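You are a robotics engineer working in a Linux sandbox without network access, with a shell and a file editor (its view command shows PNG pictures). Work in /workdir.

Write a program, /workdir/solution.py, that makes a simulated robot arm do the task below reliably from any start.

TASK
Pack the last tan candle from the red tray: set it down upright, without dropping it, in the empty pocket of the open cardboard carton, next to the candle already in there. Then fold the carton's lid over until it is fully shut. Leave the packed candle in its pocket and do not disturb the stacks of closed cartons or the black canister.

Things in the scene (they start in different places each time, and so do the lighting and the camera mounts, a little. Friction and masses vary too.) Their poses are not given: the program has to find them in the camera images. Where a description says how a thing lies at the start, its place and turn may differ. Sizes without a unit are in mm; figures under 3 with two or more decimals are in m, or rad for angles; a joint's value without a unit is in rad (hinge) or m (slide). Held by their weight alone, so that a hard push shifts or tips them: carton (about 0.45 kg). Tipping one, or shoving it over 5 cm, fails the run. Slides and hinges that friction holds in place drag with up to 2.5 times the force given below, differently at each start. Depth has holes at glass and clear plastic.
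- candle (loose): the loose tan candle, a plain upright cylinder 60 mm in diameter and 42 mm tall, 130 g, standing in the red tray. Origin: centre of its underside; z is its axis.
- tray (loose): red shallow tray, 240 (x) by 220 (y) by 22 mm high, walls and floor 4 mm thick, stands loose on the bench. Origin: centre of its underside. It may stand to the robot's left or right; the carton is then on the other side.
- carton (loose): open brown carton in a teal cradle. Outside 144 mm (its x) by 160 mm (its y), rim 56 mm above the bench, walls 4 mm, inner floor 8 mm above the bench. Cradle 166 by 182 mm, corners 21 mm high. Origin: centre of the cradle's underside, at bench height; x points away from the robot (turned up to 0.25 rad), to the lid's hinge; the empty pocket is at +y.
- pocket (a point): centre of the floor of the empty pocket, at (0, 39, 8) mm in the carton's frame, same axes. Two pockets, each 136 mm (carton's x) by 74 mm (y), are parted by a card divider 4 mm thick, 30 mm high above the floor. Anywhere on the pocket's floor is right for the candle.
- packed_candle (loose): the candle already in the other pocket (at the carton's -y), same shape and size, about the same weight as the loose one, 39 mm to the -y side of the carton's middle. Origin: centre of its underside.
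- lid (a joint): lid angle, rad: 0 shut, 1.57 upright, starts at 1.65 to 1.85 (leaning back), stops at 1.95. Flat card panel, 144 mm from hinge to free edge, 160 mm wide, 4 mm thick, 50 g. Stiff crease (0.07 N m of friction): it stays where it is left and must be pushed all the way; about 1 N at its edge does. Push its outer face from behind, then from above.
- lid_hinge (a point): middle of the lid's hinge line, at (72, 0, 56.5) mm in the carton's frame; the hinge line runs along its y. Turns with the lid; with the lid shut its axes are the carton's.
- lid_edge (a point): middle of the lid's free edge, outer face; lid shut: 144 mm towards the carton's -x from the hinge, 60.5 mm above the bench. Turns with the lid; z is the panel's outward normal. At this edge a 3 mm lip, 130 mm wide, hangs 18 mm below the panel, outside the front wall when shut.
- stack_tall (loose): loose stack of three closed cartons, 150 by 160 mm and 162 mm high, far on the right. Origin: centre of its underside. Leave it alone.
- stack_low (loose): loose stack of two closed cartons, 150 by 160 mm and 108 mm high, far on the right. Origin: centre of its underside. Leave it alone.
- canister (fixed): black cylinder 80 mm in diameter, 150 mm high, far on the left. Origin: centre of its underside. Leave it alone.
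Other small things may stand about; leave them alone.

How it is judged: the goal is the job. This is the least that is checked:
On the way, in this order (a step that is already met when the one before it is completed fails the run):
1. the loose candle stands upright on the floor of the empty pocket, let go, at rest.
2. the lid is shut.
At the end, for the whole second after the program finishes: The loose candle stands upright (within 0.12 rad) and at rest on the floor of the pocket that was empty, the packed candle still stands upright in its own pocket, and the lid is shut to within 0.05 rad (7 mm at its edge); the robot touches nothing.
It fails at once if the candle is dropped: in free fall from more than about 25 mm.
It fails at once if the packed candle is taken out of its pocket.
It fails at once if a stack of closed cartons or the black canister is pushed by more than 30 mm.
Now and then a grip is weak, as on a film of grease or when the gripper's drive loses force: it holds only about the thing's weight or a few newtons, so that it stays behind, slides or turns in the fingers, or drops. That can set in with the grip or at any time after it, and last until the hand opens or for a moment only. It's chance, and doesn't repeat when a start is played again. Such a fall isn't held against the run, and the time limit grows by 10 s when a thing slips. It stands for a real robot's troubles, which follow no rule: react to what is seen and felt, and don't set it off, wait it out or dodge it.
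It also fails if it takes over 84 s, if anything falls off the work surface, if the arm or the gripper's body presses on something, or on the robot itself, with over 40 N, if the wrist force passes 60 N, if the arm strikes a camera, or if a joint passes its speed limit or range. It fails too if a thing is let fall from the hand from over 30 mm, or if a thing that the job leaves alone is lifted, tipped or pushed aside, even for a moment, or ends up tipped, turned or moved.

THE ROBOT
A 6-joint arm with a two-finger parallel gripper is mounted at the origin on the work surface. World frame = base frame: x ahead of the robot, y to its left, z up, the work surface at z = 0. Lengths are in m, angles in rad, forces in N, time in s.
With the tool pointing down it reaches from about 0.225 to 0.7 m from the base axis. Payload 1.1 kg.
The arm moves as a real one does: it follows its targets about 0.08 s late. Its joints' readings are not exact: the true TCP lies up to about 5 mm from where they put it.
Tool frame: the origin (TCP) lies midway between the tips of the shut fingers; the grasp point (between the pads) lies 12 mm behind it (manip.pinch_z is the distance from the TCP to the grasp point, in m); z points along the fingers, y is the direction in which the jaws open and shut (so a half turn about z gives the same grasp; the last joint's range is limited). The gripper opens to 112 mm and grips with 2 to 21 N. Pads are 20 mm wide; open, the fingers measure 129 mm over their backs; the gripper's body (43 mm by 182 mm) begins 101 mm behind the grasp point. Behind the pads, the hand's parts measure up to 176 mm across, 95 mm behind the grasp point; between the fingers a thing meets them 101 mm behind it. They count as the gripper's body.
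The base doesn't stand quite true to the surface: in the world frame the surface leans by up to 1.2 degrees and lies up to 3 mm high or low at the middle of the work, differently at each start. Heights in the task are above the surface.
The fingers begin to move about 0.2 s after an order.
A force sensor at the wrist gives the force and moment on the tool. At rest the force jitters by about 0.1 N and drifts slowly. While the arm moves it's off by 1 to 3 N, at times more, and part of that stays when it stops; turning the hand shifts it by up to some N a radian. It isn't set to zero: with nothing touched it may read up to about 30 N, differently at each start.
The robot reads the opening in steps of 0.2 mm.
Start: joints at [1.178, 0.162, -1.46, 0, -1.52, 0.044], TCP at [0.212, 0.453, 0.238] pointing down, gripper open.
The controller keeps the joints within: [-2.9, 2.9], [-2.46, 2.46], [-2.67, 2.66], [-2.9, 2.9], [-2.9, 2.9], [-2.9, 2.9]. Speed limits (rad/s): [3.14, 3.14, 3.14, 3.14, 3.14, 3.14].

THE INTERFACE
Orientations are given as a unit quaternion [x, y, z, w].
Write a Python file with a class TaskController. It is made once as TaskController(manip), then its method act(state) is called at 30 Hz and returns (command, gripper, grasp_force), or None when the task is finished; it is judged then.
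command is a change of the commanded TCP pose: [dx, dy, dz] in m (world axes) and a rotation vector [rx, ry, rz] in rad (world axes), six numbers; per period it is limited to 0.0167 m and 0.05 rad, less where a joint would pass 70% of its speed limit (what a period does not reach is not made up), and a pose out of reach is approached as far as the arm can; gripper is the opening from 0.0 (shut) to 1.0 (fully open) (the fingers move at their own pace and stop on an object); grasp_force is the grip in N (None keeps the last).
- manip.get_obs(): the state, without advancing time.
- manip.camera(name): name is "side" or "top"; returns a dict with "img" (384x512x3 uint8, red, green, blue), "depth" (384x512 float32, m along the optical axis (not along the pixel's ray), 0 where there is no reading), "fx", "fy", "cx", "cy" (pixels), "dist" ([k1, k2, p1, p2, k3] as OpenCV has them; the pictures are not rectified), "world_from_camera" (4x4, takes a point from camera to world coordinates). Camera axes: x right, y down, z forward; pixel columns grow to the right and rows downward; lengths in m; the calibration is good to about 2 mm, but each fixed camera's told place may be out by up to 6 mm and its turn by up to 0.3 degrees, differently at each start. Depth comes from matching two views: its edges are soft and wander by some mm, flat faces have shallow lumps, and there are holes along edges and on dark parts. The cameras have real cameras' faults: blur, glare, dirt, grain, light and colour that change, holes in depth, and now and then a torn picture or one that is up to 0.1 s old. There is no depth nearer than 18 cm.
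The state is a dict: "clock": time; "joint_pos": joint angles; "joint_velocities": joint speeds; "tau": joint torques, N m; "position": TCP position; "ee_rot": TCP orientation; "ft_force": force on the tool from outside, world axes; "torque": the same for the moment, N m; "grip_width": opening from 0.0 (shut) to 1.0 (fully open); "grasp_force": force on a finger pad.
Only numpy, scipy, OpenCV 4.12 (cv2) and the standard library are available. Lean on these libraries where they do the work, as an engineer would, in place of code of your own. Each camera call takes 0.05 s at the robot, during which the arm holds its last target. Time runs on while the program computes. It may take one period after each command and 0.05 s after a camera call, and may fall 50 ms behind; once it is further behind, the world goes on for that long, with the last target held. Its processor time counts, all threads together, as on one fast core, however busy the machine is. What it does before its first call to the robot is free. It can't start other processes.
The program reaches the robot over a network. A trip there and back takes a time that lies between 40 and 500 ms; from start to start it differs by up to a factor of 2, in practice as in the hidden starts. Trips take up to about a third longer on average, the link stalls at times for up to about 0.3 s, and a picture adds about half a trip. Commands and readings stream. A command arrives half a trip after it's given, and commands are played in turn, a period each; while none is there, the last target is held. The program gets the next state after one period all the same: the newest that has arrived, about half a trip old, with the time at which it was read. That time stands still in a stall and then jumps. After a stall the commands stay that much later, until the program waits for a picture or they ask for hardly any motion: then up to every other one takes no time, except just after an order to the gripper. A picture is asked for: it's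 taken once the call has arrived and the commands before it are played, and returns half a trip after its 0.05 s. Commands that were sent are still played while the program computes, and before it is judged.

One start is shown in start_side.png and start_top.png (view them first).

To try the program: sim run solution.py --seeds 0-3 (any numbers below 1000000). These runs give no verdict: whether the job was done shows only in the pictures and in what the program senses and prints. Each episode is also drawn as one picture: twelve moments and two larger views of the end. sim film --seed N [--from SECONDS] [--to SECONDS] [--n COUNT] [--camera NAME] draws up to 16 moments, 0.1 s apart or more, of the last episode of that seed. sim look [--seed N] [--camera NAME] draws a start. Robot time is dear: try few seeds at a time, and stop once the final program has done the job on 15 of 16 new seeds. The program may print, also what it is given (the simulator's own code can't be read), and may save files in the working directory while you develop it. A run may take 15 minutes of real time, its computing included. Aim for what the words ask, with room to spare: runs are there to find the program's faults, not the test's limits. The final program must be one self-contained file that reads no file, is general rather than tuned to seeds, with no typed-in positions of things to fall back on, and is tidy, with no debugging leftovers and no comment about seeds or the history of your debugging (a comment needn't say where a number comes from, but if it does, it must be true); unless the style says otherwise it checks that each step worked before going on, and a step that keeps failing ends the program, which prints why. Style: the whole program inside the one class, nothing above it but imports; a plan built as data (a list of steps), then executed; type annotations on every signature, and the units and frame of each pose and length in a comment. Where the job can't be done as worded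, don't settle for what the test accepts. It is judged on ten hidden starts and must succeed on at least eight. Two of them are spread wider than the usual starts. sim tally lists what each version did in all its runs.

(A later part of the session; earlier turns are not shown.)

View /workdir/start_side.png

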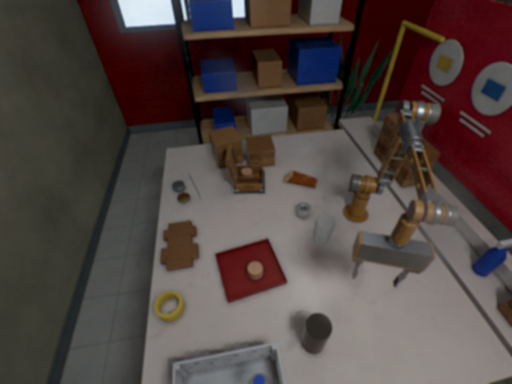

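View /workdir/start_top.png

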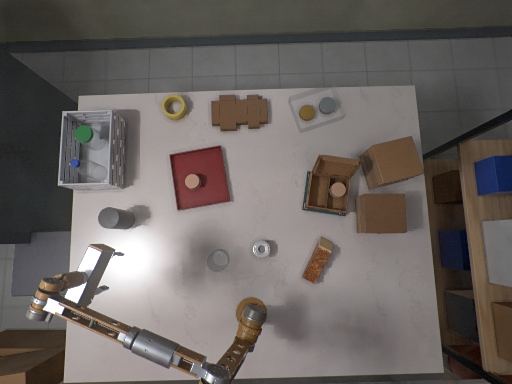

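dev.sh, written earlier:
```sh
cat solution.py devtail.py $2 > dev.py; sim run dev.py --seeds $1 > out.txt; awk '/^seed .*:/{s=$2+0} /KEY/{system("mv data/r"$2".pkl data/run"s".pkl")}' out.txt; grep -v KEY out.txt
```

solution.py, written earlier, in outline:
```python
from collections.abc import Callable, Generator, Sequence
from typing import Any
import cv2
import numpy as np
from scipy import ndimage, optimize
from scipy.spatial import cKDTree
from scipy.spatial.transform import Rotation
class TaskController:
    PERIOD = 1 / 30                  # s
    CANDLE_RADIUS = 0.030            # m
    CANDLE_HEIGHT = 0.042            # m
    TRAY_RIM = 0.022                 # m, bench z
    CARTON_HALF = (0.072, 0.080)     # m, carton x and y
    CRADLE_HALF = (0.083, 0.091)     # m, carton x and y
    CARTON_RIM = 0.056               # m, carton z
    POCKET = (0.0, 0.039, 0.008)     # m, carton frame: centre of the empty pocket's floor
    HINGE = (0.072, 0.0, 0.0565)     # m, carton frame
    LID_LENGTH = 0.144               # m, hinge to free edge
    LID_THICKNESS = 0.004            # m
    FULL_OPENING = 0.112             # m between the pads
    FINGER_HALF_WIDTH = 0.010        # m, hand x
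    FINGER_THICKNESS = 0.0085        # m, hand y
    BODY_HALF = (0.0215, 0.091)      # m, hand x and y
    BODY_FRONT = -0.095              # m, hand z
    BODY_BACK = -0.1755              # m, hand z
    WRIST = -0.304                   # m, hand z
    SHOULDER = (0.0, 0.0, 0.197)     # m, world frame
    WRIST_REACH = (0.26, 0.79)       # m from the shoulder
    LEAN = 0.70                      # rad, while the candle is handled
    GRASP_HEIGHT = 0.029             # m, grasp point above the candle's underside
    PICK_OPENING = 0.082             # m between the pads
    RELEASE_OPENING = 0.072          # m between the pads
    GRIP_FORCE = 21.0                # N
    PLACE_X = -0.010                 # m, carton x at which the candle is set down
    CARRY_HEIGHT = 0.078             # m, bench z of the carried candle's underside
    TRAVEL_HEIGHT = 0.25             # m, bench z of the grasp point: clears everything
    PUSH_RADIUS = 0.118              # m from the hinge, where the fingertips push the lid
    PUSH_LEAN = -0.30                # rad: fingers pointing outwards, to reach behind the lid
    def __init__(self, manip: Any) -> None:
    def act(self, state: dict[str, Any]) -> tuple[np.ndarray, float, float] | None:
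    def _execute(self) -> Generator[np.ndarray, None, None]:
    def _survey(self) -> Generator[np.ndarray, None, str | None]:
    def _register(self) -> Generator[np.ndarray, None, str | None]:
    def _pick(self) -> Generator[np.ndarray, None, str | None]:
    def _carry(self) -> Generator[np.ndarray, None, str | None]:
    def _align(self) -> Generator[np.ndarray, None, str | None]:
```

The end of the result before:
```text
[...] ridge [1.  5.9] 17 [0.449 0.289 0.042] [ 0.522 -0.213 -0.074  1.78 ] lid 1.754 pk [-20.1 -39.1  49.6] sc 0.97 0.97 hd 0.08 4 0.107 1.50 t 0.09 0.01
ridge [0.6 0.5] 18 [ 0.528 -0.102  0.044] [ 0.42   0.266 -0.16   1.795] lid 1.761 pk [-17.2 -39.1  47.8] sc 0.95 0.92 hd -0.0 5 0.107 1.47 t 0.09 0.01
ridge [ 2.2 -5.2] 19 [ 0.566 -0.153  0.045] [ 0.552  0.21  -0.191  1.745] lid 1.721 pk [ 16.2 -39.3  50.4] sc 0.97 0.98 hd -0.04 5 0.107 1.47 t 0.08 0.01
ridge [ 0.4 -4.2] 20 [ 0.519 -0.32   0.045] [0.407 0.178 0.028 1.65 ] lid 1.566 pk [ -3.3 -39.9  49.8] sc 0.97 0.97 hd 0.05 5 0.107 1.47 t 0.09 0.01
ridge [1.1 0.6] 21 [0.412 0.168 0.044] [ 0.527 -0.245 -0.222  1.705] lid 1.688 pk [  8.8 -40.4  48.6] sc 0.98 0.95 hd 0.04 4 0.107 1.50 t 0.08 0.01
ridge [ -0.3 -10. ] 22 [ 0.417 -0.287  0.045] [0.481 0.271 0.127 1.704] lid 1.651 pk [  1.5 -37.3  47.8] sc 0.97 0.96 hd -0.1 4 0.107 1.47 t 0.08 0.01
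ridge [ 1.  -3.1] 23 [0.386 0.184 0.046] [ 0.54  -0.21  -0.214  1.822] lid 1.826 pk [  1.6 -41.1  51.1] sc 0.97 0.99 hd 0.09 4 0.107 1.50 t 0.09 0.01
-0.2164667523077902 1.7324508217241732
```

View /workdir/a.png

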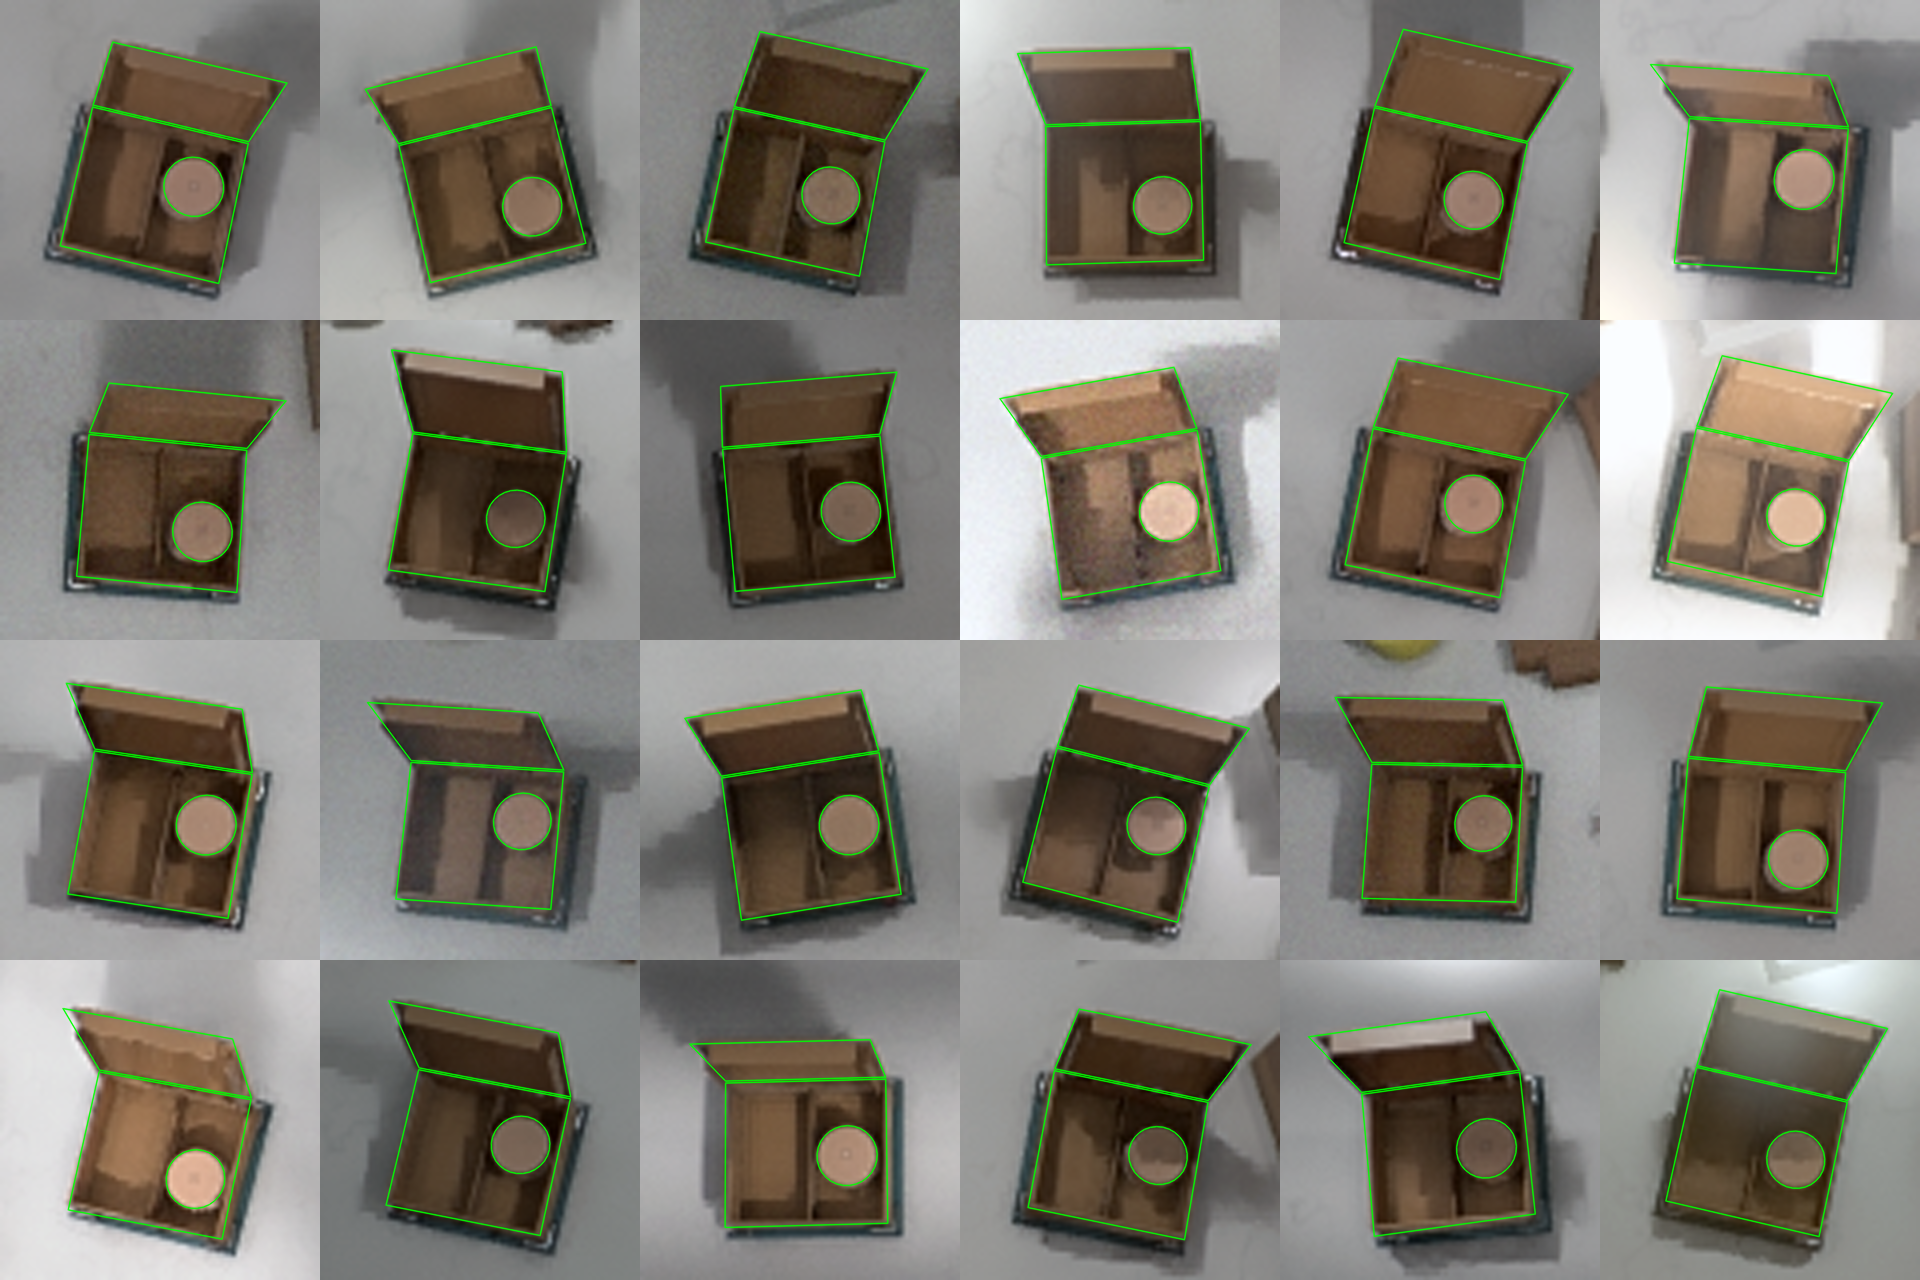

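```bash
cd /workdir; sh dev.sh 4-7; cat > tr.py <<'E'
import pickle,sys,numpy as np
from solution import TaskController as T
np.set_printoptions(precision=1,suppress=True,linewidth=170)
class M: pinch_z=.0115
def load(n):
    d=pickle.load(open(f'data/run{n}.pkl','rb'));t=T(M());t.__dict__.update(d['d']);return d,t
if __name__=='__main__':
    d,t=load(sys.argv[1]);f0=None;pc=None
    for c,st,p,sp in d['L'][::int(sys.argv[3])]:
        if c in sys.argv[2].split(','):
            if f0 is None:f0=st['ft_force']
            t.state=st;print(c,'%.2f'%st['clock'],t._to_carton(p[:3])*1e3,(st['position']-sp)*1e3,st['ft_force']-f0,'%.1f %.1f'%(t._gap()*1e3,st['grasp_force']))
E
python3 tr.py 0 lower,release 4; python3 tr.py 0 fold 6
```

```text
seed 4: ran (34.6 s, 0.28 s of it while the program computed)
  peaks (forces smoothed over 0.04 s; joint_speed as a share of its limit): {'wrist_N': 6.32, 'joint_speed': 0.3}
  printed:
    0.4 survey hand [-434.8  642.   247.3] cand [ 12.4 520.7  44.4] off [0. 0. 0.] gap 112.1 F 0.0 [ 485.8 -269.9 -227.6 1850.3]
    3.8 register hand [  5.8 522.3 248.1] cand [ 12.4 520.7  44.4] off [ 6.8 -1.6  2.1] gap 82.0 F 0.0 
    8.5 pick hand [ 11.7 521.1  29.7] cand [ 12.4 520.7  44.4] off [ 6.8 -1.6  2.1] gap 59.8 F 21.0 
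    12.4 carry hand [-10.9  38.8 105.5] cand [ 12.4 520.7  44.4] off [ 6.8 -1.6  2.1] gap 59.8 F 21.0 
    13.9 align hand [ -9.2  40.7 106.9] cand [-10.   39.5 119.1] off [ 7.2 -5.   0.7] gap 59.8 F 21.0 
    17.9 lower hand [-8.8 40.6 35.1] cand [-10.   39.5 119.1] off [ 7.2 -5.   0.7] gap 59.8 F 21.0 
    18.6 release hand [-9.8 40.7 33.3] cand [-10.   39.5 119.1] off [ 7.2 -5.   0.7] gap 72.1 F 0.0 
    21.6 inspect hand [-101.1  273.1  250.3] cand [-10.9  39.3  48.6] off [ 7.2 -5.   0.7] gap 72.1 F 0.0 [ 485.7 -269.6 -230.2 1854.9]
    30.3 fold hand [-35.3  -0.1  76. ] cand [-10.9  39.3  48.6] off [ 7.2 -5.   0.7] gap 0.4 F 2.4 
    33.2 confirm hand [-101.   273.3  250. ] cand [-10.9  39.3  48.6] off [ 7.2 -5.   0.7] gap 0.4 F 0.0 [ 485.7 -269.6 -230.2    5.7]
    Done: the candle is packed and the lid is shut.
seed 5: ran (34.76 s, 0.21 s of it while the program computed)
  peaks (forces smoothed over 0.04 s; joint_speed as a share of its limit): {'wrist_N': 7.61, 'joint_speed': 0.24}
  printed:
    0.5 survey hand [-174.2  200.8  245.7] cand [ 129.  -348.    46.4] off [0. 0. 0.] gap 112.1 F 0.0 [ 368.2  245.7  -76.6 1763.2]
    5.3 register hand [ 124.4 -344.8  246.9] cand [ 129.  -348.    46.4] off [ 4.  -4.8  2.9] gap 82.0 F 0.0 
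    9.1 pick hand [ 129.2 -347.9   33.3] cand [ 129.  -348.    46.4] off [ 4.  -4.8  2.9] gap 59.8 F 21.0 
    13.8 carry hand [-11.   39.9 106.9] cand [ 129.  -348.    46.4] off [ 4.  -4.8  2.9] gap 59.8 F 21.0 
    14.4 align hand [ -7.2  38.5 108.9] cand [ -9.2  38.4 118.3] off [ 0.4 -3.   0.8] gap 59.8 F 21.0 
    18.3 lower hand [-6.3 37.6 38.3] cand [ -9.2  38.4 118.3] off [ 0.4 -3.   0.8] gap 59.8 F 21.0 
    19.0 release hand [-6.6 37.9 37.1] cand [ -9.2  38.4 118.3] off [ 0.4 -3.   0.8] gap 72.1 F 0.0 
    22.0 inspect hand [-191.1  147.1  250.2] cand [-8.3 36.8 47.7] off [ 0.4 -3.   0.8] gap 72.1 F 0.0 [ 368.1  245.8  -79.4 1763.3]
    30.6 fold hand [-34.5  -0.2  77.7] cand [-8.3 36.8 47.7] off [ 0.4 -3.   0.8] gap 0.4 F 2.9 
    33.4 confirm hand [-191.2  147.1  250. ] cand [-8.3 36.8 47.7] off [ 0.4 -3.   0.8] gap 0.4 F 0.0 [368.1 245.8 -79.4 -12.3]
    Done: the candle is packed and the lid is shut.
seed 6: ran (33.86 s, 0.29 s of it while the program computed)
  peaks (forces smoothed over 0.04 s; joint_speed as a share of its limit): {'wrist_N': 6.61, 'joint_speed': 0.28}
  printed:
    0.4 survey hand [-299.   693.9  248.3] cand [194.1 405.3  49.2] off [0. 0. 0.] gap 112.1 F 0.0 [ 442.3 -263.5  -90.3 1709.8]
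    4.0 register hand [186.5 410.1 247.1] cand [194.1 405.3  49.2] off [ 8.3 -4.7  3. ] gap 82.0 F 0.0 
    8.6 pick hand [193.7 405.1  35.5] cand [194.1 405.3  49.2] off [ 8.3 -4.7  3. ] gap 59.6 F 21.0 
    12.1 carry hand [-10.4  38.4 107.1] cand [194.1 405.3  49.2] off [ 8.3 -4.7  3. ] gap 59.6 F 21.0 
    13.6 align hand [ -8.3  36.7 106.9] cand [-10.5  39.5 115.1] off [ 2.7 -2.7  2.4] gap 59.6 F 21.0 
    17.3 lower hand [-7.8 36.3 38.8] cand [-10.5  39.5 115.1] off [ 2.7 -2.7  2.4] gap 59.6 F 21.0 
    18.0 release hand [-8.9 37.3 37.1] cand [-10.5  39.5 115.1] off [ 2.7 -2.7  2.4] gap 72.1 F 0.0 
    20.9 inspect hand [-15.5 269.  249.9] cand [-10.9  39.   48.9] off [ 2.7 -2.7  2.4] gap 72.1 F 0.0 [ 442.6 -263.6  -85.1 1708.5]
    29.6 fold hand [-35.1   0.   75.1] cand [-10.9  39.   48.9] off [ 2.7 -2.7  2.4] gap 0.4 F 2.6 
    32.5 confirm hand [-15.5 269.1 250. ] cand [-10.9  39.   48.9] off [ 2.7 -2.7  2.4] gap 0.4 F 0.0 [ 442.6 -263.6  -85.1  -11.6]
    Done: the candle is packed and the lid is shut.
seed 7: ran (36.41 s, 0.27 s of it while the program computed)
  peaks (forces smoothed over 0.04 s; joint_speed as a share of its limit): {'wrist_N': 8.33, 'joint_speed': 0.23}
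  printed:
    0.5 survey hand [-359.2  273.4  249. ] cand [ -47.5 -346.8   46.2] off [0. 0. 0.] gap 112.1 F 0.0 [ 542.4  146.2 -110.8 1835.4]
    4.8 register hand [ -55.6 -343.9  247.4] cand [ -47.5 -346.8   46.2] off [ 7.2 -4.2  2.7] gap 82.0 F 0.0 
    8.8 pick hand [ -47.7 -346.9   33.1] cand [ -47.5 -346.8   46.2] off [ 7.2 -4.2  2.7] gap 59.6 F 21.0 
    12.7 carry hand [-11.1  40.2 106.9] cand [ -47.5 -346.8   46.2] off [ 7.2 -4.2  2.7] gap 59.6 F 21.0 
    15.7 align hand [-10.6  37.8 108.2] cand [ -9.8  38.9 121.9] off [ 4.5 -2.3  1.9] gap 59.6 F 21.0 
    19.3 lower hand [-10.4  37.7  37.7] cand [ -9.8  38.9 121.9] off [ 4.5 -2.3  1.9] gap 59.6 F 21.0 
    20.1 release hand [-10.6  38.4  35.5] cand [ -9.8  38.9 121.9] off [ 4.5 -2.3  1.9] gap 72.1 F 0.0 
    23.3 inspect hand [-251.5  154.   249.8] cand [-9.  38.5 49.6] off [ 4.5 -2.3  1.9] gap 72.1 F 0.0 [ 542.1  146.2 -110.7 1839. ]
    32.0 fold hand [-35.5   0.1  77.8] cand [-9.  38.5 49.6] off [ 4.5 -2.3  1.9] gap 0.4 F 3.3 
    35.0 confirm hand [-251.3  154.   249.7] cand [-9.  38.5 49.6] off [ 4.5 -2.3  1.9] gap 0.4 F 0.0 [ 542.1  146.2 -110.7   -9.6]
    Done: the candle is packed and the lid is shut.
seed 4 drawn, picture: /workdir/pics/film_31_4.png
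seed 5 drawn, picture: /workdir/pics/film_31_5.png
seed 6 drawn, picture: /workdir/pics/film_31_6.png
seed 7 drawn, picture: /workdir/pics/film_31_7.png
4 run
lower 14.47 [ -9.2  37.  105.9] [-0.   0.   0.5] [0. 0. 0.] 59.6 21.0
lower 14.60 [ -9.2  37.  102.9] [0.1 0.  3.3] [-0.   0.2  0. ] 59.6 21.0
lower 14.73 [-9.2 37.  97.4] [0.8 0.2 6.9] [-0.2 -0.2  0.2] 59.6 21.0
lower 14.87 [-9.2 37.  91.5] [1.7 0.3 8.3] [-0.3 -0.5 -0.9] 59.6 21.0
lower 15.00 [-9.2 37.  85.5] [0.9 0.2 7.7] [-0.4 -0.4 -0.5] 59.6 21.0
lower 15.13 [-9.2 37.  79.6] [0.4 0.1 7.3] [-1.2  0.4 -0.2] 59.6 21.0
lower 15.27 [-9.2 37.  73.6] [0.2 0.  7.2] [ 0.2  0.1 -0.3] 59.6 21.0
lower 15.40 [-9.2 37.  67.6] [ 0.1 -0.   7.1] [ 0.1 -0.3  0.4] 59.6 21.0
lower 15.53 [-9.2 37.  61.7] [ 0.1 -0.   7.1] [-0.3 -0.4 -0.3] 59.6 21.0
lower 15.67 [-9.2 37.  55.7] [ 0.1 -0.   7.1] [ 1.2 -0.  -0.5] 59.6 21.0
lower 15.80 [-9.2 37.  50.2] [ 0.1 -0.   6.6] [ 0.3  0.5 -0.1] 59.6 21.0
lower 15.93 [-9.2 37.  47.2] [0.  0.  3.9] [ 0.2  0.1 -0.6] 59.6 21.0
lower 16.07 [-9.2 37.  46.8] [-0.1  0.   0.8] [ 0.4 -0.3 -0.2] 59.6 21.0
lower 16.20 [-9.2 37.  46.8] [0. 0. 0.] [ 0.1 -0.1 -0.3] 59.6 21.0
lower 16.33 [-9.2 37.  46.8] [0.1 0.  0. ] [ 0.  0. -0.] 59.6 21.0
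lower 16.40 [-9.2 37.  46.8] [0.1 0.  0.1] [-0.1 -0.  -0.1] 59.6 21.0
lower 16.60 [-9.2 37.  46.4] [0.1 0.  0.4] [ 0.1 -0.   0. ] 59.6 21.0
lower 16.73 [-9.2 37.  45.5] [0.2 0.1 1.2] [0.1 0.4 0. ] 59.6 21.0
lower 16.87 [-9.2 37.  44.2] [0.1 0.  1.6] [ 0.3 -0.  -0.1] 59.6 21.0
lower 17.00 [-9.2 37.  42.9] [0.  0.  1.6] [ 0.1 -0.2 -0.1] 59.6 21.0
lower 17.13 [-9.2 37.  41.6] [0.  0.  1.6] [0.1 0.1 0.5] 59.6 21.0
lower 17.27 [-9.2 37.  40.3] [0.  0.  1.5] [ 0.  -0.1  0.1] 59.6 21.0
lower 17.40 [-9.2 37.  38.9] [0.  0.  1.6] [-0.2 -0.2 -0.2] 59.6 21.0
lower 17.53 [-9.2 37.  37.6] [0.  0.  1.6] [ 0.2  0.  -1. ] 59.6 21.0
lower 17.67 [-9.2 37.  36.3] [0.  0.  1.6] [-0.3  0.3  0.1] 59.6 21.0
lower 17.80 [-9.2 37.  37.1] [ 0.3 -0.3  0.7] [-0.7  0.9  3.7] 59.6 21.0
lower 17.93 [-9.2 37.  37.8] [ 0.4 -0.4 -0. ] [-0.8  1.   4.7] 59.6 20.9
lower 18.07 [-9.2 37.  37.8] [ 0.4 -0.4 -0. ] [-0.6  0.5  4.9] 59.6 21.0
release 18.20 [-9.2 37.  37.8] [ 0.4 -0.4 -0. ] [-0.2 -0.3  4.9] 59.6 21.0
release 18.33 [-9.2 37.  37.8] [ 0.4 -0.4 -0. ] [ 0.4 -0.6  5.3] 59.6 21.0
release 18.47 [-9.2 37.  37.8] [-0.   0.2 -1.1] [ 0.4 -0.1  0.5] 61.8 0.0
release 18.60 [-9.2 37.  37.8] [-0.7  0.5 -1.6] [0.  0.1 1.3] 71.2 0.0
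release 18.73 [-9.2 37.  37.8] [-0.6  0.6 -1.5] [0.2 0.1 1.6] 71.9 0.0
fold 21.92 [-61.4 252.5 250. ] [-0.3  0.7 -0. ] [0. 0. 0.] 72.1 0.0
fold 22.12 [-51.  239.2 250. ] [-6.4 14.2  0.2] [ 0.2 -0.2 -0.2] 69.0 0.0
fold 22.32 [-30.7 213.2 250. ] [-11.5  24.6   0.5] [1.  2.  0.9] 44.2 0.0
fold 22.52 [ -9.9 186.5 250. ] [-11.8  24.4   0.4] [0.4 1.7 0.8] 17.4 0.0
fold 22.72 [ 11.  159.9 250. ] [-12.   24.3   0.3] [ 0.8 -0.4  0.7] 0.4 0.0
fold 22.92 [ 31.8 133.2 250. ] [-12.2  24.4   0.3] [0.7 0.5 2.3] 0.4 0.0
fold 23.12 [ 52.6 106.6 250. ] [-12.4  24.5   0.2] [0.6 0.6 0.8] 0.4 0.0
fold 23.32 [ 73.4  79.9 250. ] [-12.7  24.7   0. ] [ 1.7 -0.8  0.2] 0.4 0.0
fold 23.52 [ 94.2  53.3 250. ] [-14.4  25.5  -0.2] [ 1.7  1.4 -0.1] 0.4 0.0
fold 23.72 [115.1  26.6 250. ] [-14.4  25.8  -0.5] [ 0.9 -1.3  2.7] 0.4 0.0
fold 23.92 [132.3   4.6 241.9] [-10.8  20.7   8.7] [ 3.2 -3.6 -0.1] 0.4 0.0
fold 24.12 [135.9  -0.  203.6] [-2.7 -0.1 35.3] [ 2.3 -2.6  1.3] 0.4 0.0
fold 24.32 [135.9  -0.  179.9] [-1.  -1.3 18.6] [ 1.6 -2.5  1.7] 0.4 0.0
fold 24.52 [135.9  -0.  178.8] [-0.6 -0.9  1.5] [ 1.9 -2.7  1.2] 0.4 0.0
fold 24.72 [135.9  -0.  178.8] [ 0.2 -0.1  0.6] [ 1.6 -2.   1.1] 0.4 0.0
fold 24.92 [133.6  -0.  179.3] [ 2.2 -0.7 -0.5] [ 2.1 -2.1  1.2] 0.4 0.0
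fold 25.12 [122.3  -0.  181.7] [ 9.2 -1.3 -4.1] [ 2.3 -2.2  0.5] 0.4 0.0
fold 25.32 [108.8   0.  184.5] [11.  -1.8 -2.9] [ 2.9 -2.9  0.9] 0.4 0.4
fold 25.52 [ 95.7   0.  186.9] [10.5 -1.9 -1.9] [ 3.8 -3.1 -0.2] 0.4 0.4
fold 25.72 [ 82.6   0.  188.2] [10.3 -2.2 -0.8] [ 2.2 -1.7  0.7] 0.4 0.4
fold 25.92 [ 69.4   0.  187.9] [10.2 -2.4  0.4] [ 3.4 -2.1  0.4] 0.4 0.4
fold 26.12 [ 56.3   0.  186.2] [10.1 -2.4  1.6] [ 4.  -3.1  1. ] 0.4 0.4
fold 26.32 [ 43.5   0.  183. ] [ 9.9 -2.3  2.7] [ 3.4 -2.5  0.3] 0.4 0.4
fold 26.52 [ 31.1   0.  178.5] [ 9.9 -2.5  4.4] [ 3.3 -1.5  1.4] 0.4 0.5
fold 26.72 [ 19.4   0.  172.5] [ 9.4 -2.3  5.6] [ 2.6 -2.2  2.1] 0.4 0.5
fold 26.92 [  8.7  -0.  165.1] [ 8.7 -1.9  6.6] [ 2.5 -1.4  2.1] 0.4 0.5
fold 26.92 [  7.   -0.  163.8] [10.4 -2.3  7.9] [ 2.5 -1.4  2.1] 0.4 0.5
fold 27.32 [ -2.5   0.  155. ] [10.  -2.3  9.4] [ 3.8 -1.5  0.5] 0.4 0.5
fold 27.52 [-11.    0.  145.1] [10.7 -2.8 13.1] [ 4.  -1.   2.3] 0.4 0.5
fold 27.72 [-18.5   0.  134.2] [ 9.1 -2.6 13.5] [ 2.7 -0.7  1.5] 0.4 0.5
fold 27.92 [-24.6  -0.  122.5] [ 7.7 -2.2 14.1] [ 3.9 -2.4  1.2] 0.4 0.5
fold 28.12 [-29.5  -0.  110.2] [ 6.6 -1.9 14.9] [ 3.1 -1.3  1.6] 0.4 0.5
fold 28.32 [-33.1   0.   97.3] [ 5.4 -1.6 15.5] [ 2.6 -0.9  1.7] 0.4 0.4
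fold 28.52 [-35.3   0.   86.6] [ 3.9 -1.3 13.5] [ 2.3 -2.9  0.9] 0.4 0.4
fold 28.72 [-35.7   0.   84.3] [ 1.  -0.8  4.1] [ 3.5 -1.6  1.1] 0.4 0.4
fold 28.92 [-35.7   0.   84.3] [-0.  -0.4  0.1] [ 2.9 -2.5  1.2] 0.4 0.4
fold 29.12 [-35.7   0.   84.3] [-0.  -0.4  0.1] [ 3.1 -2.5  1.4] 0.4 0.4
fold 29.32 [-35.7   0.   83.1] [-0.  -0.4  1.3] [ 2.7 -2.8  1.6] 0.4 0.4
fold 29.52 [-35.7   0.   80.8] [-0.2 -0.4  2.1] [ 2.5 -1.9  1.3] 0.4 0.4
fold 29.72 [-35.7   0.   78.4] [-0.3 -0.4  2. ] [ 2.7 -2.5  0.9] 0.4 0.4
fold 29.92 [-35.7   0.   76. ] [-0.4 -0.4  2. ] [ 2.7 -2.   1.1] 0.4 0.4
fold 30.12 [-35.7   0.   73.7] [-0.4 -0.4  2.9] [ 2.4 -2.5  4.5] 0.4 1.8
fold 30.15 [-35.7   0.   72.9] [-0.4 -0.4  3.7] [ 2.2 -2.5  5.1] 0.4 2.1
fold 30.52 [-35.7   0.   76.4] [-0.4 -0.4 -0.1] [ 0.1 -1.3 10.5] 0.4 4.9
fold 30.72 [-35.7   0.   76.4] [-0.4 -0.3  0. ] [ 2.3 -2.2  7.4] 0.4 3.3
```

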